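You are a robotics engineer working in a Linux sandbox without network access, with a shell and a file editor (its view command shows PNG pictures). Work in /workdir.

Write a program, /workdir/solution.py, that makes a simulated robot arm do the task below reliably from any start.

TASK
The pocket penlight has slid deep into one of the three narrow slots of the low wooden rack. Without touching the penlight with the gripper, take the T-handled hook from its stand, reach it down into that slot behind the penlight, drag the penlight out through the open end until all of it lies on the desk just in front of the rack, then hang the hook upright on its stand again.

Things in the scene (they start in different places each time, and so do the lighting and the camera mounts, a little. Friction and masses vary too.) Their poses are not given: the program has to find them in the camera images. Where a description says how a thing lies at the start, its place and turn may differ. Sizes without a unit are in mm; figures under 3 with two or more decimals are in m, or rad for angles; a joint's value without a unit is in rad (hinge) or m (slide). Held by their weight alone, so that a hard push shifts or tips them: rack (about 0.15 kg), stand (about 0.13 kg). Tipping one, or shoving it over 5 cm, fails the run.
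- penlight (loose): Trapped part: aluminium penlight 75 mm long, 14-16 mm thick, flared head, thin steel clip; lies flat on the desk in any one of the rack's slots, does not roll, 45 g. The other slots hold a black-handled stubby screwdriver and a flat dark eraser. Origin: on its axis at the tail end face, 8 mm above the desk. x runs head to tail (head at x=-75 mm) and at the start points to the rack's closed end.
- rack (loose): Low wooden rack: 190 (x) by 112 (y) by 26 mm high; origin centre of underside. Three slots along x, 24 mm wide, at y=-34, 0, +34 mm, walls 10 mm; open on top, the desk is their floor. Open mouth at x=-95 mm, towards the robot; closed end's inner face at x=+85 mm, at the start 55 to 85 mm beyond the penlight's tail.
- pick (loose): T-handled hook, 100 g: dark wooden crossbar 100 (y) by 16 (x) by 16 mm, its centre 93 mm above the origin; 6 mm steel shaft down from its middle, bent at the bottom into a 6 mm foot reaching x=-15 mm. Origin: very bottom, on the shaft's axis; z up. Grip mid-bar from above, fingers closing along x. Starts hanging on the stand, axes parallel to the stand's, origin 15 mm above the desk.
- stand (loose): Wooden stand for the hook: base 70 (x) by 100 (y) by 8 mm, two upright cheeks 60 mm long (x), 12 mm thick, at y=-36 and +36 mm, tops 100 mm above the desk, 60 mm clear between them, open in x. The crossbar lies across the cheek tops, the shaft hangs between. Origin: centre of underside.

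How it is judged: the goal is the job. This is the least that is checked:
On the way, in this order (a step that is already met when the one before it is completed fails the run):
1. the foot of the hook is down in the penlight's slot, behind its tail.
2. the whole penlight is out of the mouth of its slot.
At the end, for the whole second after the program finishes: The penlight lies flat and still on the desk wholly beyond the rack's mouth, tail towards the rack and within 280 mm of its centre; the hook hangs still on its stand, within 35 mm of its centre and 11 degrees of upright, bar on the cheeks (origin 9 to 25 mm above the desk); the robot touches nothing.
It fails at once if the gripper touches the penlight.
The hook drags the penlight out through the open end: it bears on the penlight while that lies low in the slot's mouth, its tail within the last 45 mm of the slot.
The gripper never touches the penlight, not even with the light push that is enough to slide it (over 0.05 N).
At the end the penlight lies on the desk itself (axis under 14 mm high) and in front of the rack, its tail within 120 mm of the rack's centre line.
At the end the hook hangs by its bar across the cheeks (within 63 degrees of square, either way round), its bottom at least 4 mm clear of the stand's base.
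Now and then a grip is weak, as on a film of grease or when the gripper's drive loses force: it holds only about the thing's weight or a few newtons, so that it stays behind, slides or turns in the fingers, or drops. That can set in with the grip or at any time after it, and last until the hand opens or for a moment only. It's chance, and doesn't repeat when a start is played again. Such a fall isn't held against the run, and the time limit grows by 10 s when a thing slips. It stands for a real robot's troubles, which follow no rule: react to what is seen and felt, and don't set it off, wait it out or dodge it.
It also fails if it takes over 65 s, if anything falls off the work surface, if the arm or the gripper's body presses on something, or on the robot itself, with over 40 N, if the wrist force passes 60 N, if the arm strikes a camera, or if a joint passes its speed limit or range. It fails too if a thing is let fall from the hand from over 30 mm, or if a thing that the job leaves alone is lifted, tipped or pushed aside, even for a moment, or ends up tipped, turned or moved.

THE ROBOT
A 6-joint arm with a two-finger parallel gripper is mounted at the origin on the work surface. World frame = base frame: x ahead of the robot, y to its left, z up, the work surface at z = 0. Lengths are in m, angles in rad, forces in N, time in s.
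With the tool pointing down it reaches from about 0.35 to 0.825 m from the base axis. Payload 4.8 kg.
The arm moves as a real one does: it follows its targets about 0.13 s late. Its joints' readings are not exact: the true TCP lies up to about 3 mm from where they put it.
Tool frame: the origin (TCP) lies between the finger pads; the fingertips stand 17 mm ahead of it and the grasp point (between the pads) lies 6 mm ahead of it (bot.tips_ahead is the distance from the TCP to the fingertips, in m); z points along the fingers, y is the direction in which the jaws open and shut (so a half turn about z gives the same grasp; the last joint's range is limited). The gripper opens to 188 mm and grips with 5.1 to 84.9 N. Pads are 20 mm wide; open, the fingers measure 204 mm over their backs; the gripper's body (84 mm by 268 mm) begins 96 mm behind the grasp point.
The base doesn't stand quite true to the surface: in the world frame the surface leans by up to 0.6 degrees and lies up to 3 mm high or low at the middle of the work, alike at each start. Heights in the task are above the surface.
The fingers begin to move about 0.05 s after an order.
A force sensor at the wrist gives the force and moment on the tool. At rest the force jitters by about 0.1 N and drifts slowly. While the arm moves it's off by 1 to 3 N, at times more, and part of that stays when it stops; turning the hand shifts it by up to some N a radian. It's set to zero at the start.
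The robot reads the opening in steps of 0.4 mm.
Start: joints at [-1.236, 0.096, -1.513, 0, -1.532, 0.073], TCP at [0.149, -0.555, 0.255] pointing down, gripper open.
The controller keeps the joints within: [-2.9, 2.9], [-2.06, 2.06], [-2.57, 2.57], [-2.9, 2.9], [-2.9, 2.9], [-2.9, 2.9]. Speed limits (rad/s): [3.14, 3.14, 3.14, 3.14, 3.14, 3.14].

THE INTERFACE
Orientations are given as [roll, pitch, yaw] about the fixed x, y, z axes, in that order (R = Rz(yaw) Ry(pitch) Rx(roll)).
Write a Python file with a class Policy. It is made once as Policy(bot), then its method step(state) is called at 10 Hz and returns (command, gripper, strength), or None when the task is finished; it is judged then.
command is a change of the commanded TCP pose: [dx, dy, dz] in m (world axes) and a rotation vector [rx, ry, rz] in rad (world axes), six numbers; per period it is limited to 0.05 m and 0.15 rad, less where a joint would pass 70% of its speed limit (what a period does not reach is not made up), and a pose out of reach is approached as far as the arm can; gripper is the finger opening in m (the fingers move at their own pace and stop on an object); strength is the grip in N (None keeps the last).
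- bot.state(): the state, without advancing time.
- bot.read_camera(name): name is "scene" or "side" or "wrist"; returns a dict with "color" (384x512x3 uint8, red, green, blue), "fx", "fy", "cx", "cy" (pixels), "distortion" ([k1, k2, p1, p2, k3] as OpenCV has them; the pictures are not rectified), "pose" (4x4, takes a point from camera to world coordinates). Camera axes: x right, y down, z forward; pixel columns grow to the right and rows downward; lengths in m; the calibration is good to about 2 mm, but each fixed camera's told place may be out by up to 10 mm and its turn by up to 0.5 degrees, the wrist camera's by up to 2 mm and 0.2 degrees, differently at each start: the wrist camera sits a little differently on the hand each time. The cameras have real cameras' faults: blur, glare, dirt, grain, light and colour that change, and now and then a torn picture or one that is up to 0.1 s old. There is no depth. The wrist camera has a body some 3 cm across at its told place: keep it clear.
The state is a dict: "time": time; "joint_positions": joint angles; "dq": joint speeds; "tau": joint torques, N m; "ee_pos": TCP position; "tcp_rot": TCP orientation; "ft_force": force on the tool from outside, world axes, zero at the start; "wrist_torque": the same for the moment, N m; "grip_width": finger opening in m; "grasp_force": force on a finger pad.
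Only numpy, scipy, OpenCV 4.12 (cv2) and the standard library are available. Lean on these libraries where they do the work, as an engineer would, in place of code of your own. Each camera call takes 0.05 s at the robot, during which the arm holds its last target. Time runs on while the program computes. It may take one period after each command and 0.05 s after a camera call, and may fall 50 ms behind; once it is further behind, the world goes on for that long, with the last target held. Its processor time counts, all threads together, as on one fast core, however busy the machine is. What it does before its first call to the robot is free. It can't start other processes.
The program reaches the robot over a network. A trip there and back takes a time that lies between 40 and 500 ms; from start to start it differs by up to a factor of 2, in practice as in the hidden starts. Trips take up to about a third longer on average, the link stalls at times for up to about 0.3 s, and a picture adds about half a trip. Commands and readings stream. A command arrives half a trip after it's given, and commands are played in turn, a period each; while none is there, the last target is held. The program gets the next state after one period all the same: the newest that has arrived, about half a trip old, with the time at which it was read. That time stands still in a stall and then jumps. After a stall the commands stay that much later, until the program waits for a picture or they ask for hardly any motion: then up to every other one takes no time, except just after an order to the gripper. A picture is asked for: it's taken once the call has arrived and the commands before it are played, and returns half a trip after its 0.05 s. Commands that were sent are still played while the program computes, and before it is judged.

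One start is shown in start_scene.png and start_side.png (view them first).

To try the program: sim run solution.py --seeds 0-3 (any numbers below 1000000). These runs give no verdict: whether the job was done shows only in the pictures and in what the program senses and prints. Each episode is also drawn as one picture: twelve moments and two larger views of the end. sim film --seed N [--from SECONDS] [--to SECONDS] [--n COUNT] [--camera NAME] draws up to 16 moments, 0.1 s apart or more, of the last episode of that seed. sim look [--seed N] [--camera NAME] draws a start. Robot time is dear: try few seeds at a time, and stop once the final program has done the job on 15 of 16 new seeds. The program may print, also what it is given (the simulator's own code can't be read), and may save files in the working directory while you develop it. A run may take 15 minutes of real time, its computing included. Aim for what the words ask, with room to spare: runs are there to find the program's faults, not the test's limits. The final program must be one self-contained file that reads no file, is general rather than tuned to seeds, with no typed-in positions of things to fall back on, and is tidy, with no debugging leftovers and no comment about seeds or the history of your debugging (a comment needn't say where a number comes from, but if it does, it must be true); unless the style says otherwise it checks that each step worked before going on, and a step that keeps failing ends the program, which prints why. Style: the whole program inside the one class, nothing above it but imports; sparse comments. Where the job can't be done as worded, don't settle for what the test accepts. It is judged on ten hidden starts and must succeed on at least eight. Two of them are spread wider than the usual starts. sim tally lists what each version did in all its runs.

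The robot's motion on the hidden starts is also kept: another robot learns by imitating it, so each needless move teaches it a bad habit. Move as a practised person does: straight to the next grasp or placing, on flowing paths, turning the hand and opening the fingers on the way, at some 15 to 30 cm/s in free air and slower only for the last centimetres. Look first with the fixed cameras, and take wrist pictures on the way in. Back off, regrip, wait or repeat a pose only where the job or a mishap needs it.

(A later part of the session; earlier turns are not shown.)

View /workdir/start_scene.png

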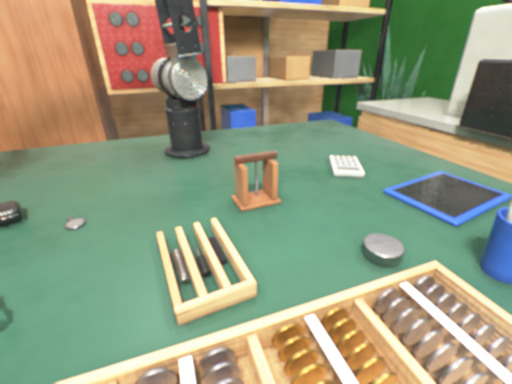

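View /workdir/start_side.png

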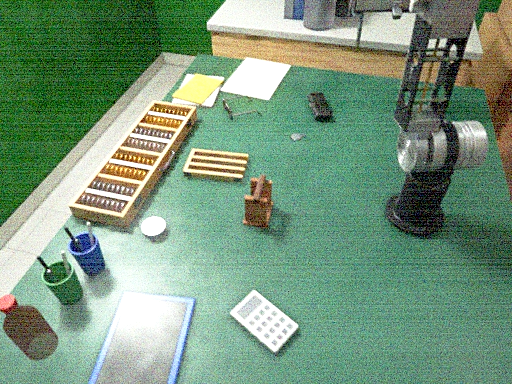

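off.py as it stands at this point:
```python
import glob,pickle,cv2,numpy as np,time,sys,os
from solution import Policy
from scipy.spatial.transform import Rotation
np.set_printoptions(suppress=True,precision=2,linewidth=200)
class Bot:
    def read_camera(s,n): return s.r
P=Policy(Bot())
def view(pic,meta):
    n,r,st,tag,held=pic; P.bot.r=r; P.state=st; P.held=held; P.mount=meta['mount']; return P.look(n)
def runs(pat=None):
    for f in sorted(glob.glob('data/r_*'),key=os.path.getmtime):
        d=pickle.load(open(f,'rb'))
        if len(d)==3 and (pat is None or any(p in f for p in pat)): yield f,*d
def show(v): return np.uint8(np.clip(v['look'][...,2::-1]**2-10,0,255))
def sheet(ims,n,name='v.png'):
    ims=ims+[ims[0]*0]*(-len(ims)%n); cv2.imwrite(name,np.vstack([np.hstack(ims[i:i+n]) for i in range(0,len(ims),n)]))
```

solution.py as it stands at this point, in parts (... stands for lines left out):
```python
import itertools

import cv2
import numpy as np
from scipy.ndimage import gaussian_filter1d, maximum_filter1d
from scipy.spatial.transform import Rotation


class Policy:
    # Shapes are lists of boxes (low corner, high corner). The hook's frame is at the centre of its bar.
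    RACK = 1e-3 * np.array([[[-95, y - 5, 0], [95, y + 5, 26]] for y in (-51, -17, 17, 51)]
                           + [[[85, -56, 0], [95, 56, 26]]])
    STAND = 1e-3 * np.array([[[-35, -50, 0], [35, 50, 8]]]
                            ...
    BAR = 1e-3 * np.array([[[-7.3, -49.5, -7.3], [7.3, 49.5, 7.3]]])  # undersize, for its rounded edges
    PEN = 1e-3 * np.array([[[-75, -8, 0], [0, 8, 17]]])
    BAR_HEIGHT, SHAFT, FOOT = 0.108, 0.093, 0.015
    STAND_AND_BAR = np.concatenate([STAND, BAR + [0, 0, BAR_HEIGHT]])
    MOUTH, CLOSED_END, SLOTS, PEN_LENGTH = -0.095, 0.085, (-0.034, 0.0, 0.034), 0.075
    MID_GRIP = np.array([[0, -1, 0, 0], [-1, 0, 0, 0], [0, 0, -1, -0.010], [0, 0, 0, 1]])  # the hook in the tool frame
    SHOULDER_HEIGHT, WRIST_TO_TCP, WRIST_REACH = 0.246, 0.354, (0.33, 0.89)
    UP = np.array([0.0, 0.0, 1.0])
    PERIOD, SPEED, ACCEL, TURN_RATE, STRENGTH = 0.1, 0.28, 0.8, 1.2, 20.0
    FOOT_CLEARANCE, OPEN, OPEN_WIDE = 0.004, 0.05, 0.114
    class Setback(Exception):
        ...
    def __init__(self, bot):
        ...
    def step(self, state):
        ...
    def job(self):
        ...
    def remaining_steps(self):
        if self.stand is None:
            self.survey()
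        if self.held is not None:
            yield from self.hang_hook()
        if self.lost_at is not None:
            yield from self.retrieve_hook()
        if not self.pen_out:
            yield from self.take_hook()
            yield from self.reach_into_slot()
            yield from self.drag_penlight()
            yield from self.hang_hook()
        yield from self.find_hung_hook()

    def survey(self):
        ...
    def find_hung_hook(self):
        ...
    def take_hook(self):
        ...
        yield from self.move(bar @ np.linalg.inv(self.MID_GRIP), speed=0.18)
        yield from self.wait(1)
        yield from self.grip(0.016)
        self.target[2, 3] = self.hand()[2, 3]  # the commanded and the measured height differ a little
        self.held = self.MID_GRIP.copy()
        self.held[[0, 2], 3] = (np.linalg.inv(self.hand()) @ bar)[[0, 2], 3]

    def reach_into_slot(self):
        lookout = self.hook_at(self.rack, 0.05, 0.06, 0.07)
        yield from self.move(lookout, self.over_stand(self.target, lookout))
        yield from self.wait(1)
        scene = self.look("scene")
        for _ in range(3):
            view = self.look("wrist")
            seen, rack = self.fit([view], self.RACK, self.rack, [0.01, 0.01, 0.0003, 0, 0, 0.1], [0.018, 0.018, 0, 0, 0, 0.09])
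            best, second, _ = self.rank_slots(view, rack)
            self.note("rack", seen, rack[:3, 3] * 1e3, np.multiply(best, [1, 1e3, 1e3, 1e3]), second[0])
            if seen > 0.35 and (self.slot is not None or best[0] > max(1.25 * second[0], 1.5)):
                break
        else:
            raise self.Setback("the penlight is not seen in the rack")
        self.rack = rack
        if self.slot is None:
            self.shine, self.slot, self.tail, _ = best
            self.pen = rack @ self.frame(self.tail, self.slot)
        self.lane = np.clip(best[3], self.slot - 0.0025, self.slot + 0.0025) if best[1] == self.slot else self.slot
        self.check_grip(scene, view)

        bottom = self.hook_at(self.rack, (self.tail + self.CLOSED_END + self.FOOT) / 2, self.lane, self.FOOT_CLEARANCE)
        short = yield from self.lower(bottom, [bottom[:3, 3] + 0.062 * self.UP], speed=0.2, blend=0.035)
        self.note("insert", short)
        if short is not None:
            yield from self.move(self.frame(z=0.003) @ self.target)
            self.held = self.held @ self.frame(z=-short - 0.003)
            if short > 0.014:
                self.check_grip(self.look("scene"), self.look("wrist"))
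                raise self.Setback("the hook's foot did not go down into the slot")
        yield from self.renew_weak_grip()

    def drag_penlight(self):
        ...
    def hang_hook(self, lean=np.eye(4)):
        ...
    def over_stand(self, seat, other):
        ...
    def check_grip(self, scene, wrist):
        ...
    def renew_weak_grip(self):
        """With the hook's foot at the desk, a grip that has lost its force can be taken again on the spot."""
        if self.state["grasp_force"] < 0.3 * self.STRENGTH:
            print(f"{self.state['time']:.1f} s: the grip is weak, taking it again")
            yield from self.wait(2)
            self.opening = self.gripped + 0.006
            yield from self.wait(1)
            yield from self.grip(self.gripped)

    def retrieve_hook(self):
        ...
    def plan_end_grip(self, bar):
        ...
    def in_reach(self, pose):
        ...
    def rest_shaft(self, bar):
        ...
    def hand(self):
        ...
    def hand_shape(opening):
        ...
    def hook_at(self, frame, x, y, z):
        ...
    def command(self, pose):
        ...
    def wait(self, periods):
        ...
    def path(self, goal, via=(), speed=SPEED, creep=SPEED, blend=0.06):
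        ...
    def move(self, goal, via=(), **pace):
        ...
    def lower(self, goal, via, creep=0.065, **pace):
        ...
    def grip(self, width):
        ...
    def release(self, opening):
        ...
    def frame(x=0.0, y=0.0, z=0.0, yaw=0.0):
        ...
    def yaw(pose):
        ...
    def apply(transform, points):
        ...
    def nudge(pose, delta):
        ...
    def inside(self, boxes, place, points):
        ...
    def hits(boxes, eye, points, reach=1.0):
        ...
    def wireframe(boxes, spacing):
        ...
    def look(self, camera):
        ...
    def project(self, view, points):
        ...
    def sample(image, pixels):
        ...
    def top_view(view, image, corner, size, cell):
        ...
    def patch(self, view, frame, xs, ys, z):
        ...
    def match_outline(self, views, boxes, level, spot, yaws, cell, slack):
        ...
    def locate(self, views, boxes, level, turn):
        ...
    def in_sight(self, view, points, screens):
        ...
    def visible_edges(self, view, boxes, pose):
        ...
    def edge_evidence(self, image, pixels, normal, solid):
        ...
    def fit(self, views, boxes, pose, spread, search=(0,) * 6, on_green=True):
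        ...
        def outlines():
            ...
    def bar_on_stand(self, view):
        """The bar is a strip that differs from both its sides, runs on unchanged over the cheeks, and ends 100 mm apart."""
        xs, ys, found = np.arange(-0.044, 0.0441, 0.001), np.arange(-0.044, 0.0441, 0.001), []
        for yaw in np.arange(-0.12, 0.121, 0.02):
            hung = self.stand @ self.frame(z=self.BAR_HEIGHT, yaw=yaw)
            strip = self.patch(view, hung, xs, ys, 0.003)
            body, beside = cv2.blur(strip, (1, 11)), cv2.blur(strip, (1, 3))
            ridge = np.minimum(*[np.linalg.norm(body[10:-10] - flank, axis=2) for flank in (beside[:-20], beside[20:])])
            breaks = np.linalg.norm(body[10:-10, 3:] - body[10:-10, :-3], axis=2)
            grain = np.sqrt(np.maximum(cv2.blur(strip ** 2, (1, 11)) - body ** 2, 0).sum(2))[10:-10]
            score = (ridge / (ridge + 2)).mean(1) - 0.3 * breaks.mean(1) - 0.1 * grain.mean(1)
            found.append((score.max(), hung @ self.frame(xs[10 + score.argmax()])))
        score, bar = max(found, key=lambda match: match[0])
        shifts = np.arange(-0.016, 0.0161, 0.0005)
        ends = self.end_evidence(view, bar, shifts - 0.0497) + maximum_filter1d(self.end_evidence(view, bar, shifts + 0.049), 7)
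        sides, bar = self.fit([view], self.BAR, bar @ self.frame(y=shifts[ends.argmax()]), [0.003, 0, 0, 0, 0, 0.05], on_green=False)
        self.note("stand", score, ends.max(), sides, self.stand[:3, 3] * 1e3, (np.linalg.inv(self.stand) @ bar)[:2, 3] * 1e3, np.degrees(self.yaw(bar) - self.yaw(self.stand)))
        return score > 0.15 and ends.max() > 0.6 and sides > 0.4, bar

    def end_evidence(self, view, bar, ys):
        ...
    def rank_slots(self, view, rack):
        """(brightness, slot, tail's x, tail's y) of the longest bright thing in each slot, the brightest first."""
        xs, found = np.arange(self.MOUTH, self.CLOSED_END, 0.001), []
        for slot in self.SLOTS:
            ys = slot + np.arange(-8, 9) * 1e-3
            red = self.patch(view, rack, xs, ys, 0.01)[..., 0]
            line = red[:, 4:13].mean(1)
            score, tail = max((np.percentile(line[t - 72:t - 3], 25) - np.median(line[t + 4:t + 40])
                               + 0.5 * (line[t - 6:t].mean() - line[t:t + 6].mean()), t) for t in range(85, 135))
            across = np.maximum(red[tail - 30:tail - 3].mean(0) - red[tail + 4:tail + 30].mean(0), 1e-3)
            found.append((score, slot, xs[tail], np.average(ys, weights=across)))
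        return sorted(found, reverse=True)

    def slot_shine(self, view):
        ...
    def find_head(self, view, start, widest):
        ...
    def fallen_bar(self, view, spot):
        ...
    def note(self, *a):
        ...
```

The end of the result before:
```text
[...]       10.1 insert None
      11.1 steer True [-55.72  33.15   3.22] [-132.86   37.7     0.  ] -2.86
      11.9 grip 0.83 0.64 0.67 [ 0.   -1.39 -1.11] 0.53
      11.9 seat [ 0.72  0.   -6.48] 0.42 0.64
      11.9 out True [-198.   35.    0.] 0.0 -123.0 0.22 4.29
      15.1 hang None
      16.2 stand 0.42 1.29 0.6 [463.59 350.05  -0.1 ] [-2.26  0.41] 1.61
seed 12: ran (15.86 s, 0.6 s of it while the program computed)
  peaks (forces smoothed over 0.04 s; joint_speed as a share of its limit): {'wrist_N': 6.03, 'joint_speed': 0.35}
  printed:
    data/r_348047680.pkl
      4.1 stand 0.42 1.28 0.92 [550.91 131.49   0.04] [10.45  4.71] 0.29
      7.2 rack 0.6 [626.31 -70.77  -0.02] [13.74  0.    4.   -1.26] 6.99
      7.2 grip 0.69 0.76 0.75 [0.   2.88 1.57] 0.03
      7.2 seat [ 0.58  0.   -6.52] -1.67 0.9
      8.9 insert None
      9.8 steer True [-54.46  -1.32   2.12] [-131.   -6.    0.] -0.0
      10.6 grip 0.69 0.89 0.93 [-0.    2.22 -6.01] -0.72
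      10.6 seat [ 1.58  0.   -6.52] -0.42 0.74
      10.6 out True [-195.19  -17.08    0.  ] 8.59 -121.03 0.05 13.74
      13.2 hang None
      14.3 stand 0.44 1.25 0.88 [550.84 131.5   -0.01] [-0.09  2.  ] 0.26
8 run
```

```bash
cd /workdir; cat > t7.py <<'E'
from off import *
ims=[]
for f,log,pics,meta in runs(sys.argv[1:] or None):
    p=[p for p in pics if p[3]=='reach_into_slot' and p[0]=='wrist']
    if not p: continue
    v=view(p[0],meta); r=P.rank_slots(v,meta['rack'])
    im=P.patch(v,meta['rack'],np.arange(-.1,.1,.0005),np.arange(-.06,.06,.0005),.01); im=np.ascontiguousarray(show({'look':im}).transpose(1,0,2))
    for k,(a,s,t,y) in enumerate(r): cv2.putText(im,'%.1f'%a,(330,int((s+.063)*2000)),0,.5,(0,0,255) if k else (255,255,0),2); cv2.circle(im,(int((t+.1)*2000),int((y+.06)*2000)),2,(255,0,255),-1)
    ims.append(im)
sheet(ims[-30:],5)
E
python3 t7.py
```

View /workdir/v.png

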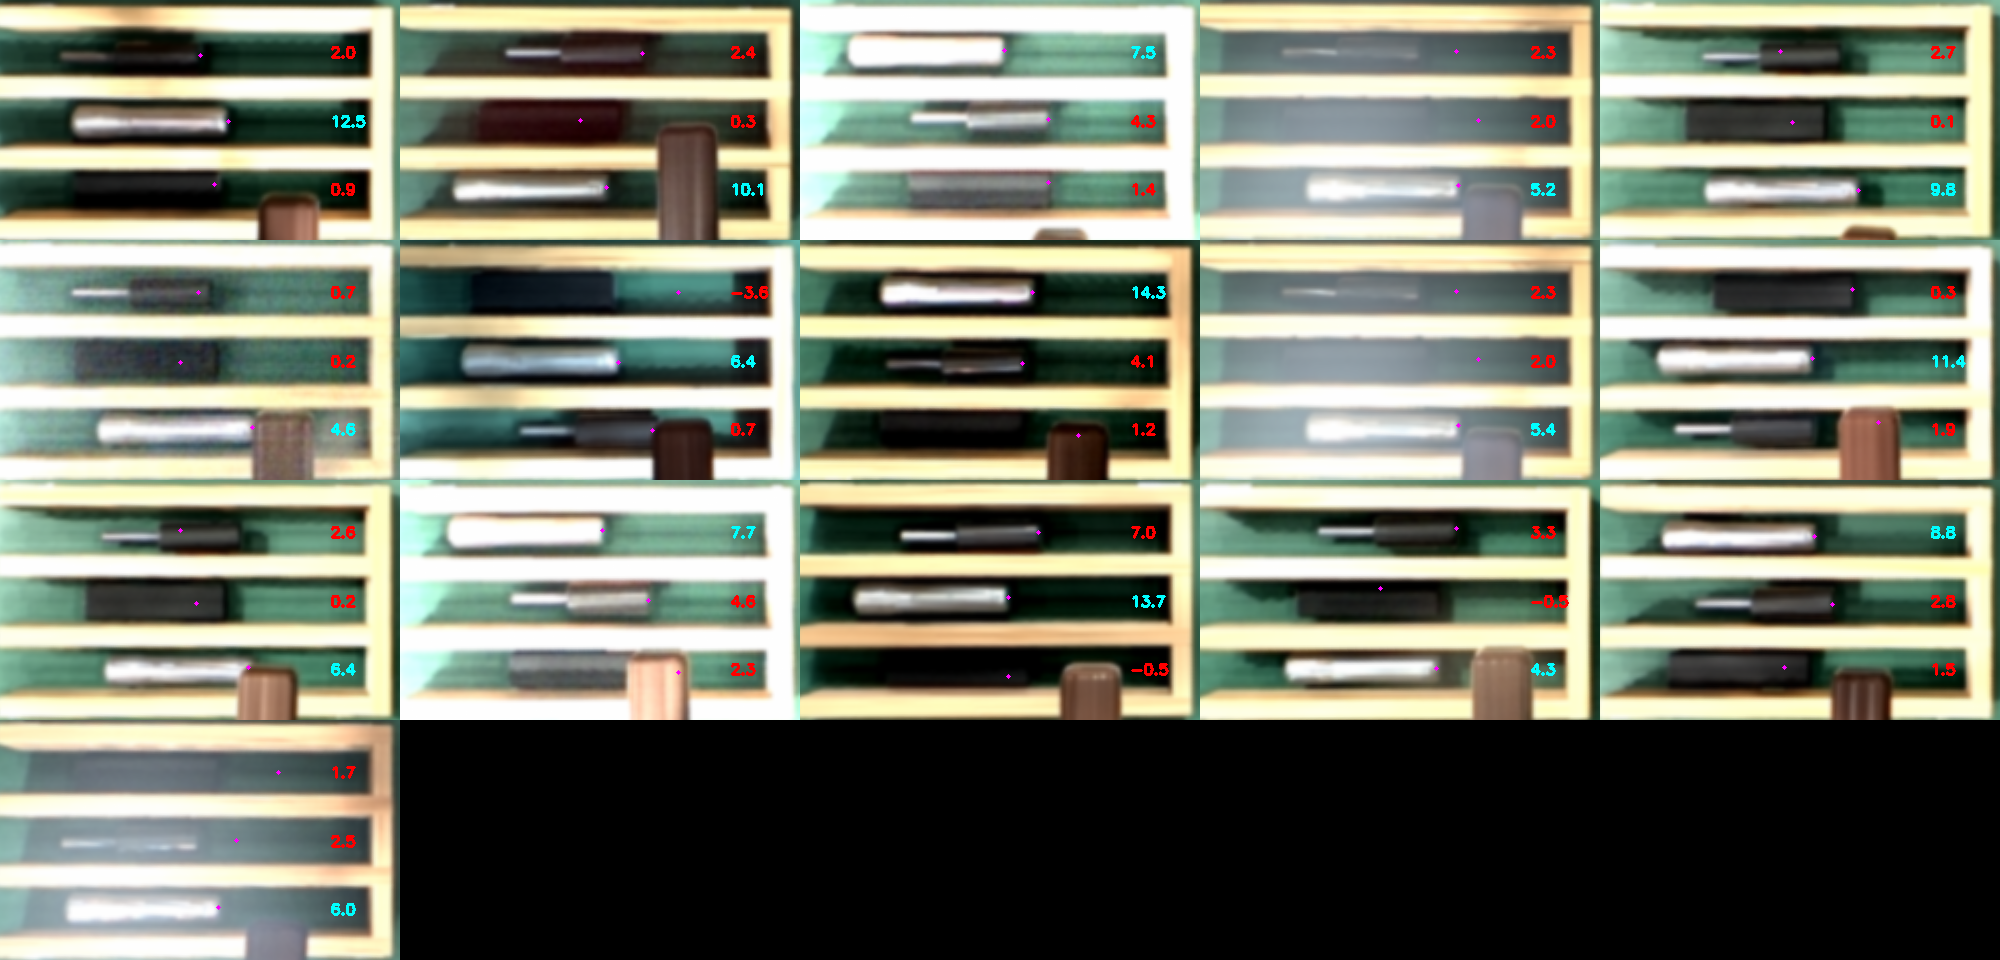

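```bash
cd /workdir; python3 - <<'E'
s=open('solution.py').read()
s=s.replace("self.hook_at(self.rack, 0.05, 0.06, 0.07)","self.hook_at(self.rack, 0.055, 0.08, 0.07)")
s=s.replace("line = red[:, 4:13].mean(1)","line = median_filter(red, (1, 11))[:, 5:12].max(1)")
s=s.replace("maximum_filter1d\n","maximum_filter1d, median_filter\n",1)
s=s.replace("< 0.3 * self.STRENGTH","< 0.5 * self.STRENGTH")
open('solution.py','w').write(s)
E
cat > drop.py <<'E'


_Log = Policy
class Policy(_Log):
    def __init__(s,bot):
        super().__init__(bot); r=np.random.default_rng(_t.time_ns()%2**32); s.k=0; s.left=0
        s.when=[('reach_into_slot/move',r.integers(8,22)),('reach_into_slot/lower',r.integers(1,7)),('hang_hook/lower',r.integers(1,14))][r.choice(3,p=[.5,.15,.35])]; print('DROP',s.when)
    def step(s,st):
        c=super().step(st)
        if c is not None and s.k>=0 and s.phase().startswith(s.when[0]):
            s.k+=1
            if s.k>=s.when[1]: s.k=-1; s.left=4; print('  dropping at',st['time'],st['ee_pos'])
        if s.left and c is not None: s.left-=1; c=(c[0],max(c[1],0.019),c[2])
        return c
E
python3 t7.py; cat solution.py wrap.py drop.py > devd.py; sim run devd.py --seeds 13-18 | grep -vE " (seat|grip|steer|insert|rack) " | tee out.txt
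```

```text
seed 13: ran (33.7 s, 2.02 s of it while the program computed)
  peaks (forces smoothed over 0.04 s; joint_speed as a share of its limit): {'wrist_N': 6.79, 'joint_speed': 0.4}
  printed:
    data/r_427792564.pkl
    DROP ('hang_hook/lower', np.int64(5))
      4.6 stand 0.48 1.21 0.78 [408.46 312.66  -0.13] [10.58  5.71] -0.19
      11.5 out True [-194.   17.    0.] 0.0 -119.0 0.85 13.55
      dropping at 12.3333 [0.44 0.07 0.11]
    12.9 s: the hook slipped out of the fingers
      14.0 bar 0.53 [540.22 126.44  20.  ] 68.75
      14.0 shaft 0.89 0.34
      16.1 fallen 0.67 [543.36 125.37  -3.22] [-0.92  0.39 -0.01] [-0.38 -0.9  -0.23]
    16.1 s: the fallen hook cannot be reached safely
      18.1 bar 0.69 [543.56 124.76  20.  ] 68.75
      18.1 shaft 0.88 0.35
      20.1 fallen 0.73 [546.22 124.91  -4.03] [-0.92  0.39 -0.01] [-0.37 -0.89 -0.26]
    20.1 s: the fallen hook cannot be reached safely
      22.1 bar 0.69 [541.83 125.67  20.  ] 68.75
      22.1 shaft 0.89 0.34
      24.1 fallen 0.7 [545.   125.25  -3.32] [-0.92  0.38  0.02] [-0.38 -0.9  -0.23]
    24.1 s: the fallen hook cannot be reached safely
      26.2 bar 0.72 [541.94 125.63  20.  ] 68.75
      26.2 shaft 0.89 0.35
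      28.2 fallen 0.76 [546.19 124.89  -3.76] [-0.92  0.39 -0.01] [-0.37 -0.89 -0.26]
    28.2 s: the fallen hook cannot be reached safely
      30.2 bar 0.7 [541.61 125.83  20.  ] 68.75
      30.2 shaft 0.89 0.34
      32.1 fallen 0.74 [546.35 124.92  -4.12] [-0.92  0.39 -0.02] [-0.37 -0.89 -0.26]
    32.1 s: the fallen hook cannot be reached safely
    Giving up after repeated failures, last of all: the fallen hook cannot be reached safely
    WEAK [(12.5, 0.0), (12.6, 0.0), (12.7, 0.0), (12.8, 0.0), (12.9, 0.0)] 5
seed 14: ran (26.4 s, 1.56 s of it while the program computed)
  peaks (forces smoothed over 0.04 s; joint_speed as a share of its limit): {'wrist_N': 34.76, 'joint_speed': 0.44}
  printed:
    data/r_428064192.pkl
    DROP ('reach_into_slot/move', np.int64(19))
      4.8 stand 0.46 1.05 0.58 [574.72 254.79  -0.35] [-9.08  5.86] -0.47
      dropping at 8.0167 [0.66 0.03 0.17]
    9.2 s: the hook slipped out of the fingers
      10.6 bar 0.63 [755.26 -19.6   20.  ] 0.0
      10.6 shaft 0.5 0.89
      13.0 fallen 0.68 [761.49 -18.42   3.28] [-0.   -1.   -0.01] [ 1.   -0.    0.01]
    15.4 s: the fingers did not get a firm hold
      17.7 bar 0.61 [835.39 149.22  20.  ] 87.09
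      17.7 shaft 0.48 0.49
      19.7 fallen 0.6 [839.51 172.01  -7.6 ] [ 1. -0. -0.] [ 0.    0.92 -0.4 ]
    19.7 s: the fallen hook cannot be reached safely
      21.3 bar 0.53 [936.63  44.06  20.  ] 0.0
      21.3 shaft 0.02 0.83
    21.3 s: the fallen hook cannot be reached safely
      23.0 bar 0.52 [871.92 186.44  20.  ] 87.09
      23.0 shaft 0.43 0.52
    23.0 s: the fallen hook cannot be reached safely
      24.7 bar 0.57 [938.   103.82  20.  ] 0.0
      24.7 shaft 0.0 0.6
    24.7 s: the fallen hook cannot be reached safely
    Giving up after repeated failures, last of all: the fallen hook cannot be reached safely
    WEAK [(8.2, 0.0), (8.8, 0.0), (8.9, 0.0), (9.1, 0.0), (9.2, 0.0), (9.2, 0.0)] 6
seed 15: ran (33.55 s, 1.82 s of it while the program computed)
  peaks (forces smoothed over 0.04 s; joint_speed as a share of its limit): {'wrist_N': 6.97, 'joint_speed': 0.55}
  printed:
    data/r_427710226.pkl
    DROP ('reach_into_slot/move', np.int64(10))
      4.3 stand 0.36 1.23 0.77 [521.34 187.54  -0.22] [0.57 5.  ] -0.01
      dropping at 6.55 [0.55 0.16 0.22]
    7.5 s: the hook slipped out of the fingers
      8.8 bar 0.79 [675.56 131.54  20.  ] 13.75
      8.8 shaft 0.85 0.13
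      11.5 fallen 0.52 [675.67 134.44  -8.75] [-0.23  0.97 -0.05] [-0.86 -0.22 -0.45]
    11.5 s: the fallen hook cannot be reached safely
      14.1 bar 0.68 [677.11 133.83  20.  ] 13.75
      14.1 shaft 0.87 0.12
      16.6 fallen 0.67 [674.36 134.49  -6.37] [-0.27  0.96  0.07] [-0.9  -0.23 -0.37]
    16.6 s: the fallen hook cannot be reached safely
      19.2 bar 0.74 [676.39 134.52  20.  ] 13.75
      19.2 shaft 0.88 0.12
      21.7 fallen 0.68 [674.07 135.21  -5.26] [-0.26  0.96  0.02] [-0.92 -0.25 -0.31]
    21.7 s: the fallen hook cannot be reached safely
      24.3 bar 0.74 [676.6  134.31  20.  ] 13.75
      24.3 shaft 0.88 0.12
      26.8 fallen 0.65 [674.12 135.26  -5.63] [-0.27  0.96  0.03] [-0.91 -0.24 -0.34]
    26.8 s: the fallen hook cannot be reached safely
      29.4 bar 0.74 [676.66 134.38  20.  ] 13.75
      29.4 shaft 0.88 0.11
      31.9 fallen 0.66 [674.07 135.35  -5.61] [-0.27  0.96  0.02] [-0.91 -0.24 -0.34]
    31.9 s: the fallen hook cannot be reached safely
    Giving up after repeated failures, last of all: the fallen hook cannot be reached safely
    WEAK [(7.0, 0.0), (7.1, 0.0), (7.2, 0.0), (7.2, 0.0), (7.4, 0.0), (7.5, 0.0)] 6
seed 16: ran (32.01 s, 1.94 s of it while the program computed)
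  peaks (forces smoothed over 0.04 s; joint_speed as a share of its limit): {'wrist_N': 5.02, 'joint_speed': 0.4}
  printed:
    data/r_427884098.pkl
    DROP ('reach_into_slot/move', np.int64(18))
      4.6 stand 0.51 1.11 0.67 [527.66 297.77  -0.28] [-9.98  2.5 ] -0.16
      dropping at 7.7583 [0.66 0.1  0.17]
    8.8 s: the hook slipped out of the fingers
      10.1 bar 0.78 [758.37  40.47  20.  ] 165.01
      10.1 shaft 0.86 0.44
      12.3 fallen 0.77 [758.99  41.34   0.12] [-0.16 -0.94 -0.29] [ 0.9  -0.02 -0.43]
    12.3 s: the fallen hook cannot be reached safely
      14.6 bar 0.78 [759.96  40.24  20.  ] 169.6
      14.6 shaft 0.88 0.45
      16.8 fallen 0.67 [759.9   40.47   2.02] [-0.17 -0.94 -0.31] [ 0.91 -0.04 -0.41]
    16.8 s: the fallen hook cannot be reached safely
      19.1 bar 0.87 [759.46  38.31  20.  ] 169.6
      19.1 shaft 0.86 0.5
      21.3 fallen 0.65 [759.78  40.32   1.94] [-0.18 -0.93 -0.31] [ 0.91 -0.04 -0.4 ]
    21.3 s: the fallen hook cannot be reached safely
      23.6 bar 0.77 [759.66  40.06  20.  ] 169.6
      23.6 shaft 0.87 0.48
      25.8 fallen 0.66 [759.8   40.56   1.81] [-0.18 -0.93 -0.31] [ 0.91 -0.04 -0.4 ]
    25.8 s: the fallen hook cannot be reached safely
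      28.1 bar 0.83 [759.37  40.27  20.  ] 169.6
      28.1 shaft 0.88 0.5
      30.3 fallen 0.64 [760.08  40.71   2.41] [-0.17 -0.94 -0.3 ] [ 0.91 -0.03 -0.41]
    30.3 s: the fallen hook cannot be reached safely
    Giving up after repeated failures, last of all: the fallen hook cannot be reached safely
    WEAK [(8.0, 0.0), (8.5, 0.0), (8.6, 0.0), (8.7, 0.0), (8.8, 0.0)] 5
seed 17: ran (27.01 s, 0.97 s of it while the program computed)
  peaks (forces smoothed over 0.04 s; joint_speed as a share of its limit): {'wrist_N': 6.07, 'joint_speed': 0.44}
  printed:
    data/r_464669705.pkl
    DROP ('hang_hook/lower', np.int64(9))
      4.7 stand 0.46 1.2 0.65 [491.99 299.96  -0.18] [ 5.07 -4.8 ] 0.35
      12.6 out True [-185.59  -33.03    0.  ] 14.32 -112.92 0.09 9.87
      dropping at 13.8167 [ 0.52 -0.17  0.18]
    14.5 s: the hook slipped out of the fingers
      15.5 bar 0.53 [572.76  17.58  20.  ] 68.75
      15.5 shaft 0.06 0.91
      17.4 fallen 0.79 [576.59  15.41   5.54] [ 0.94 -0.35 -0.03] [0.35 0.93 0.04]
      22.9 hang None
      25.4 stand 0.46 1.23 0.74 [492.01 299.93  -0.27] [2.38 2.55] -0.22
    WEAK [(14.0, 0.0), (14.1, 0.0), (14.2, 0.0), (14.3, 0.0), (14.4, 0.0), (14.5, 0.0)] 6
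seed 18: ran (16.68 s, 0.74 s of it while the program computed)
  peaks (forces smoothed over 0.04 s; joint_speed as a share of its limit): {'wrist_N': 6.31, 'joint_speed': 0.23}
  printed:
    data/r_471172722.pkl
    DROP ('reach_into_slot/move', np.int64(17))
      4.5 stand 0.44 0.93 0.58 [582.09 265.09  -0.36] [-0.91 -2.97] 0.59
      11.3 out True [-197.56  -41.88    0.  ] 5.73 -122.93 0.64 4.0
      14.1 hang None
      15.1 stand 0.47 0.96 0.64 [582.39 265.25  -0.73] [-1.72  3.51] 1.44
seed 13 drawn, picture: /workdir/pics/film_47_13.png
seed 14 drawn, picture: /workdir/pics/film_47_14.png
seed 15 drawn, picture: /workdir/pics/film_47_15.png
seed 16 drawn, picture: /workdir/pics/film_47_16.png
seed 17 drawn, picture: /workdir/pics/film_47_17.png
seed 18 drawn, picture: /workdir/pics/film_47_18.png
6 run
```

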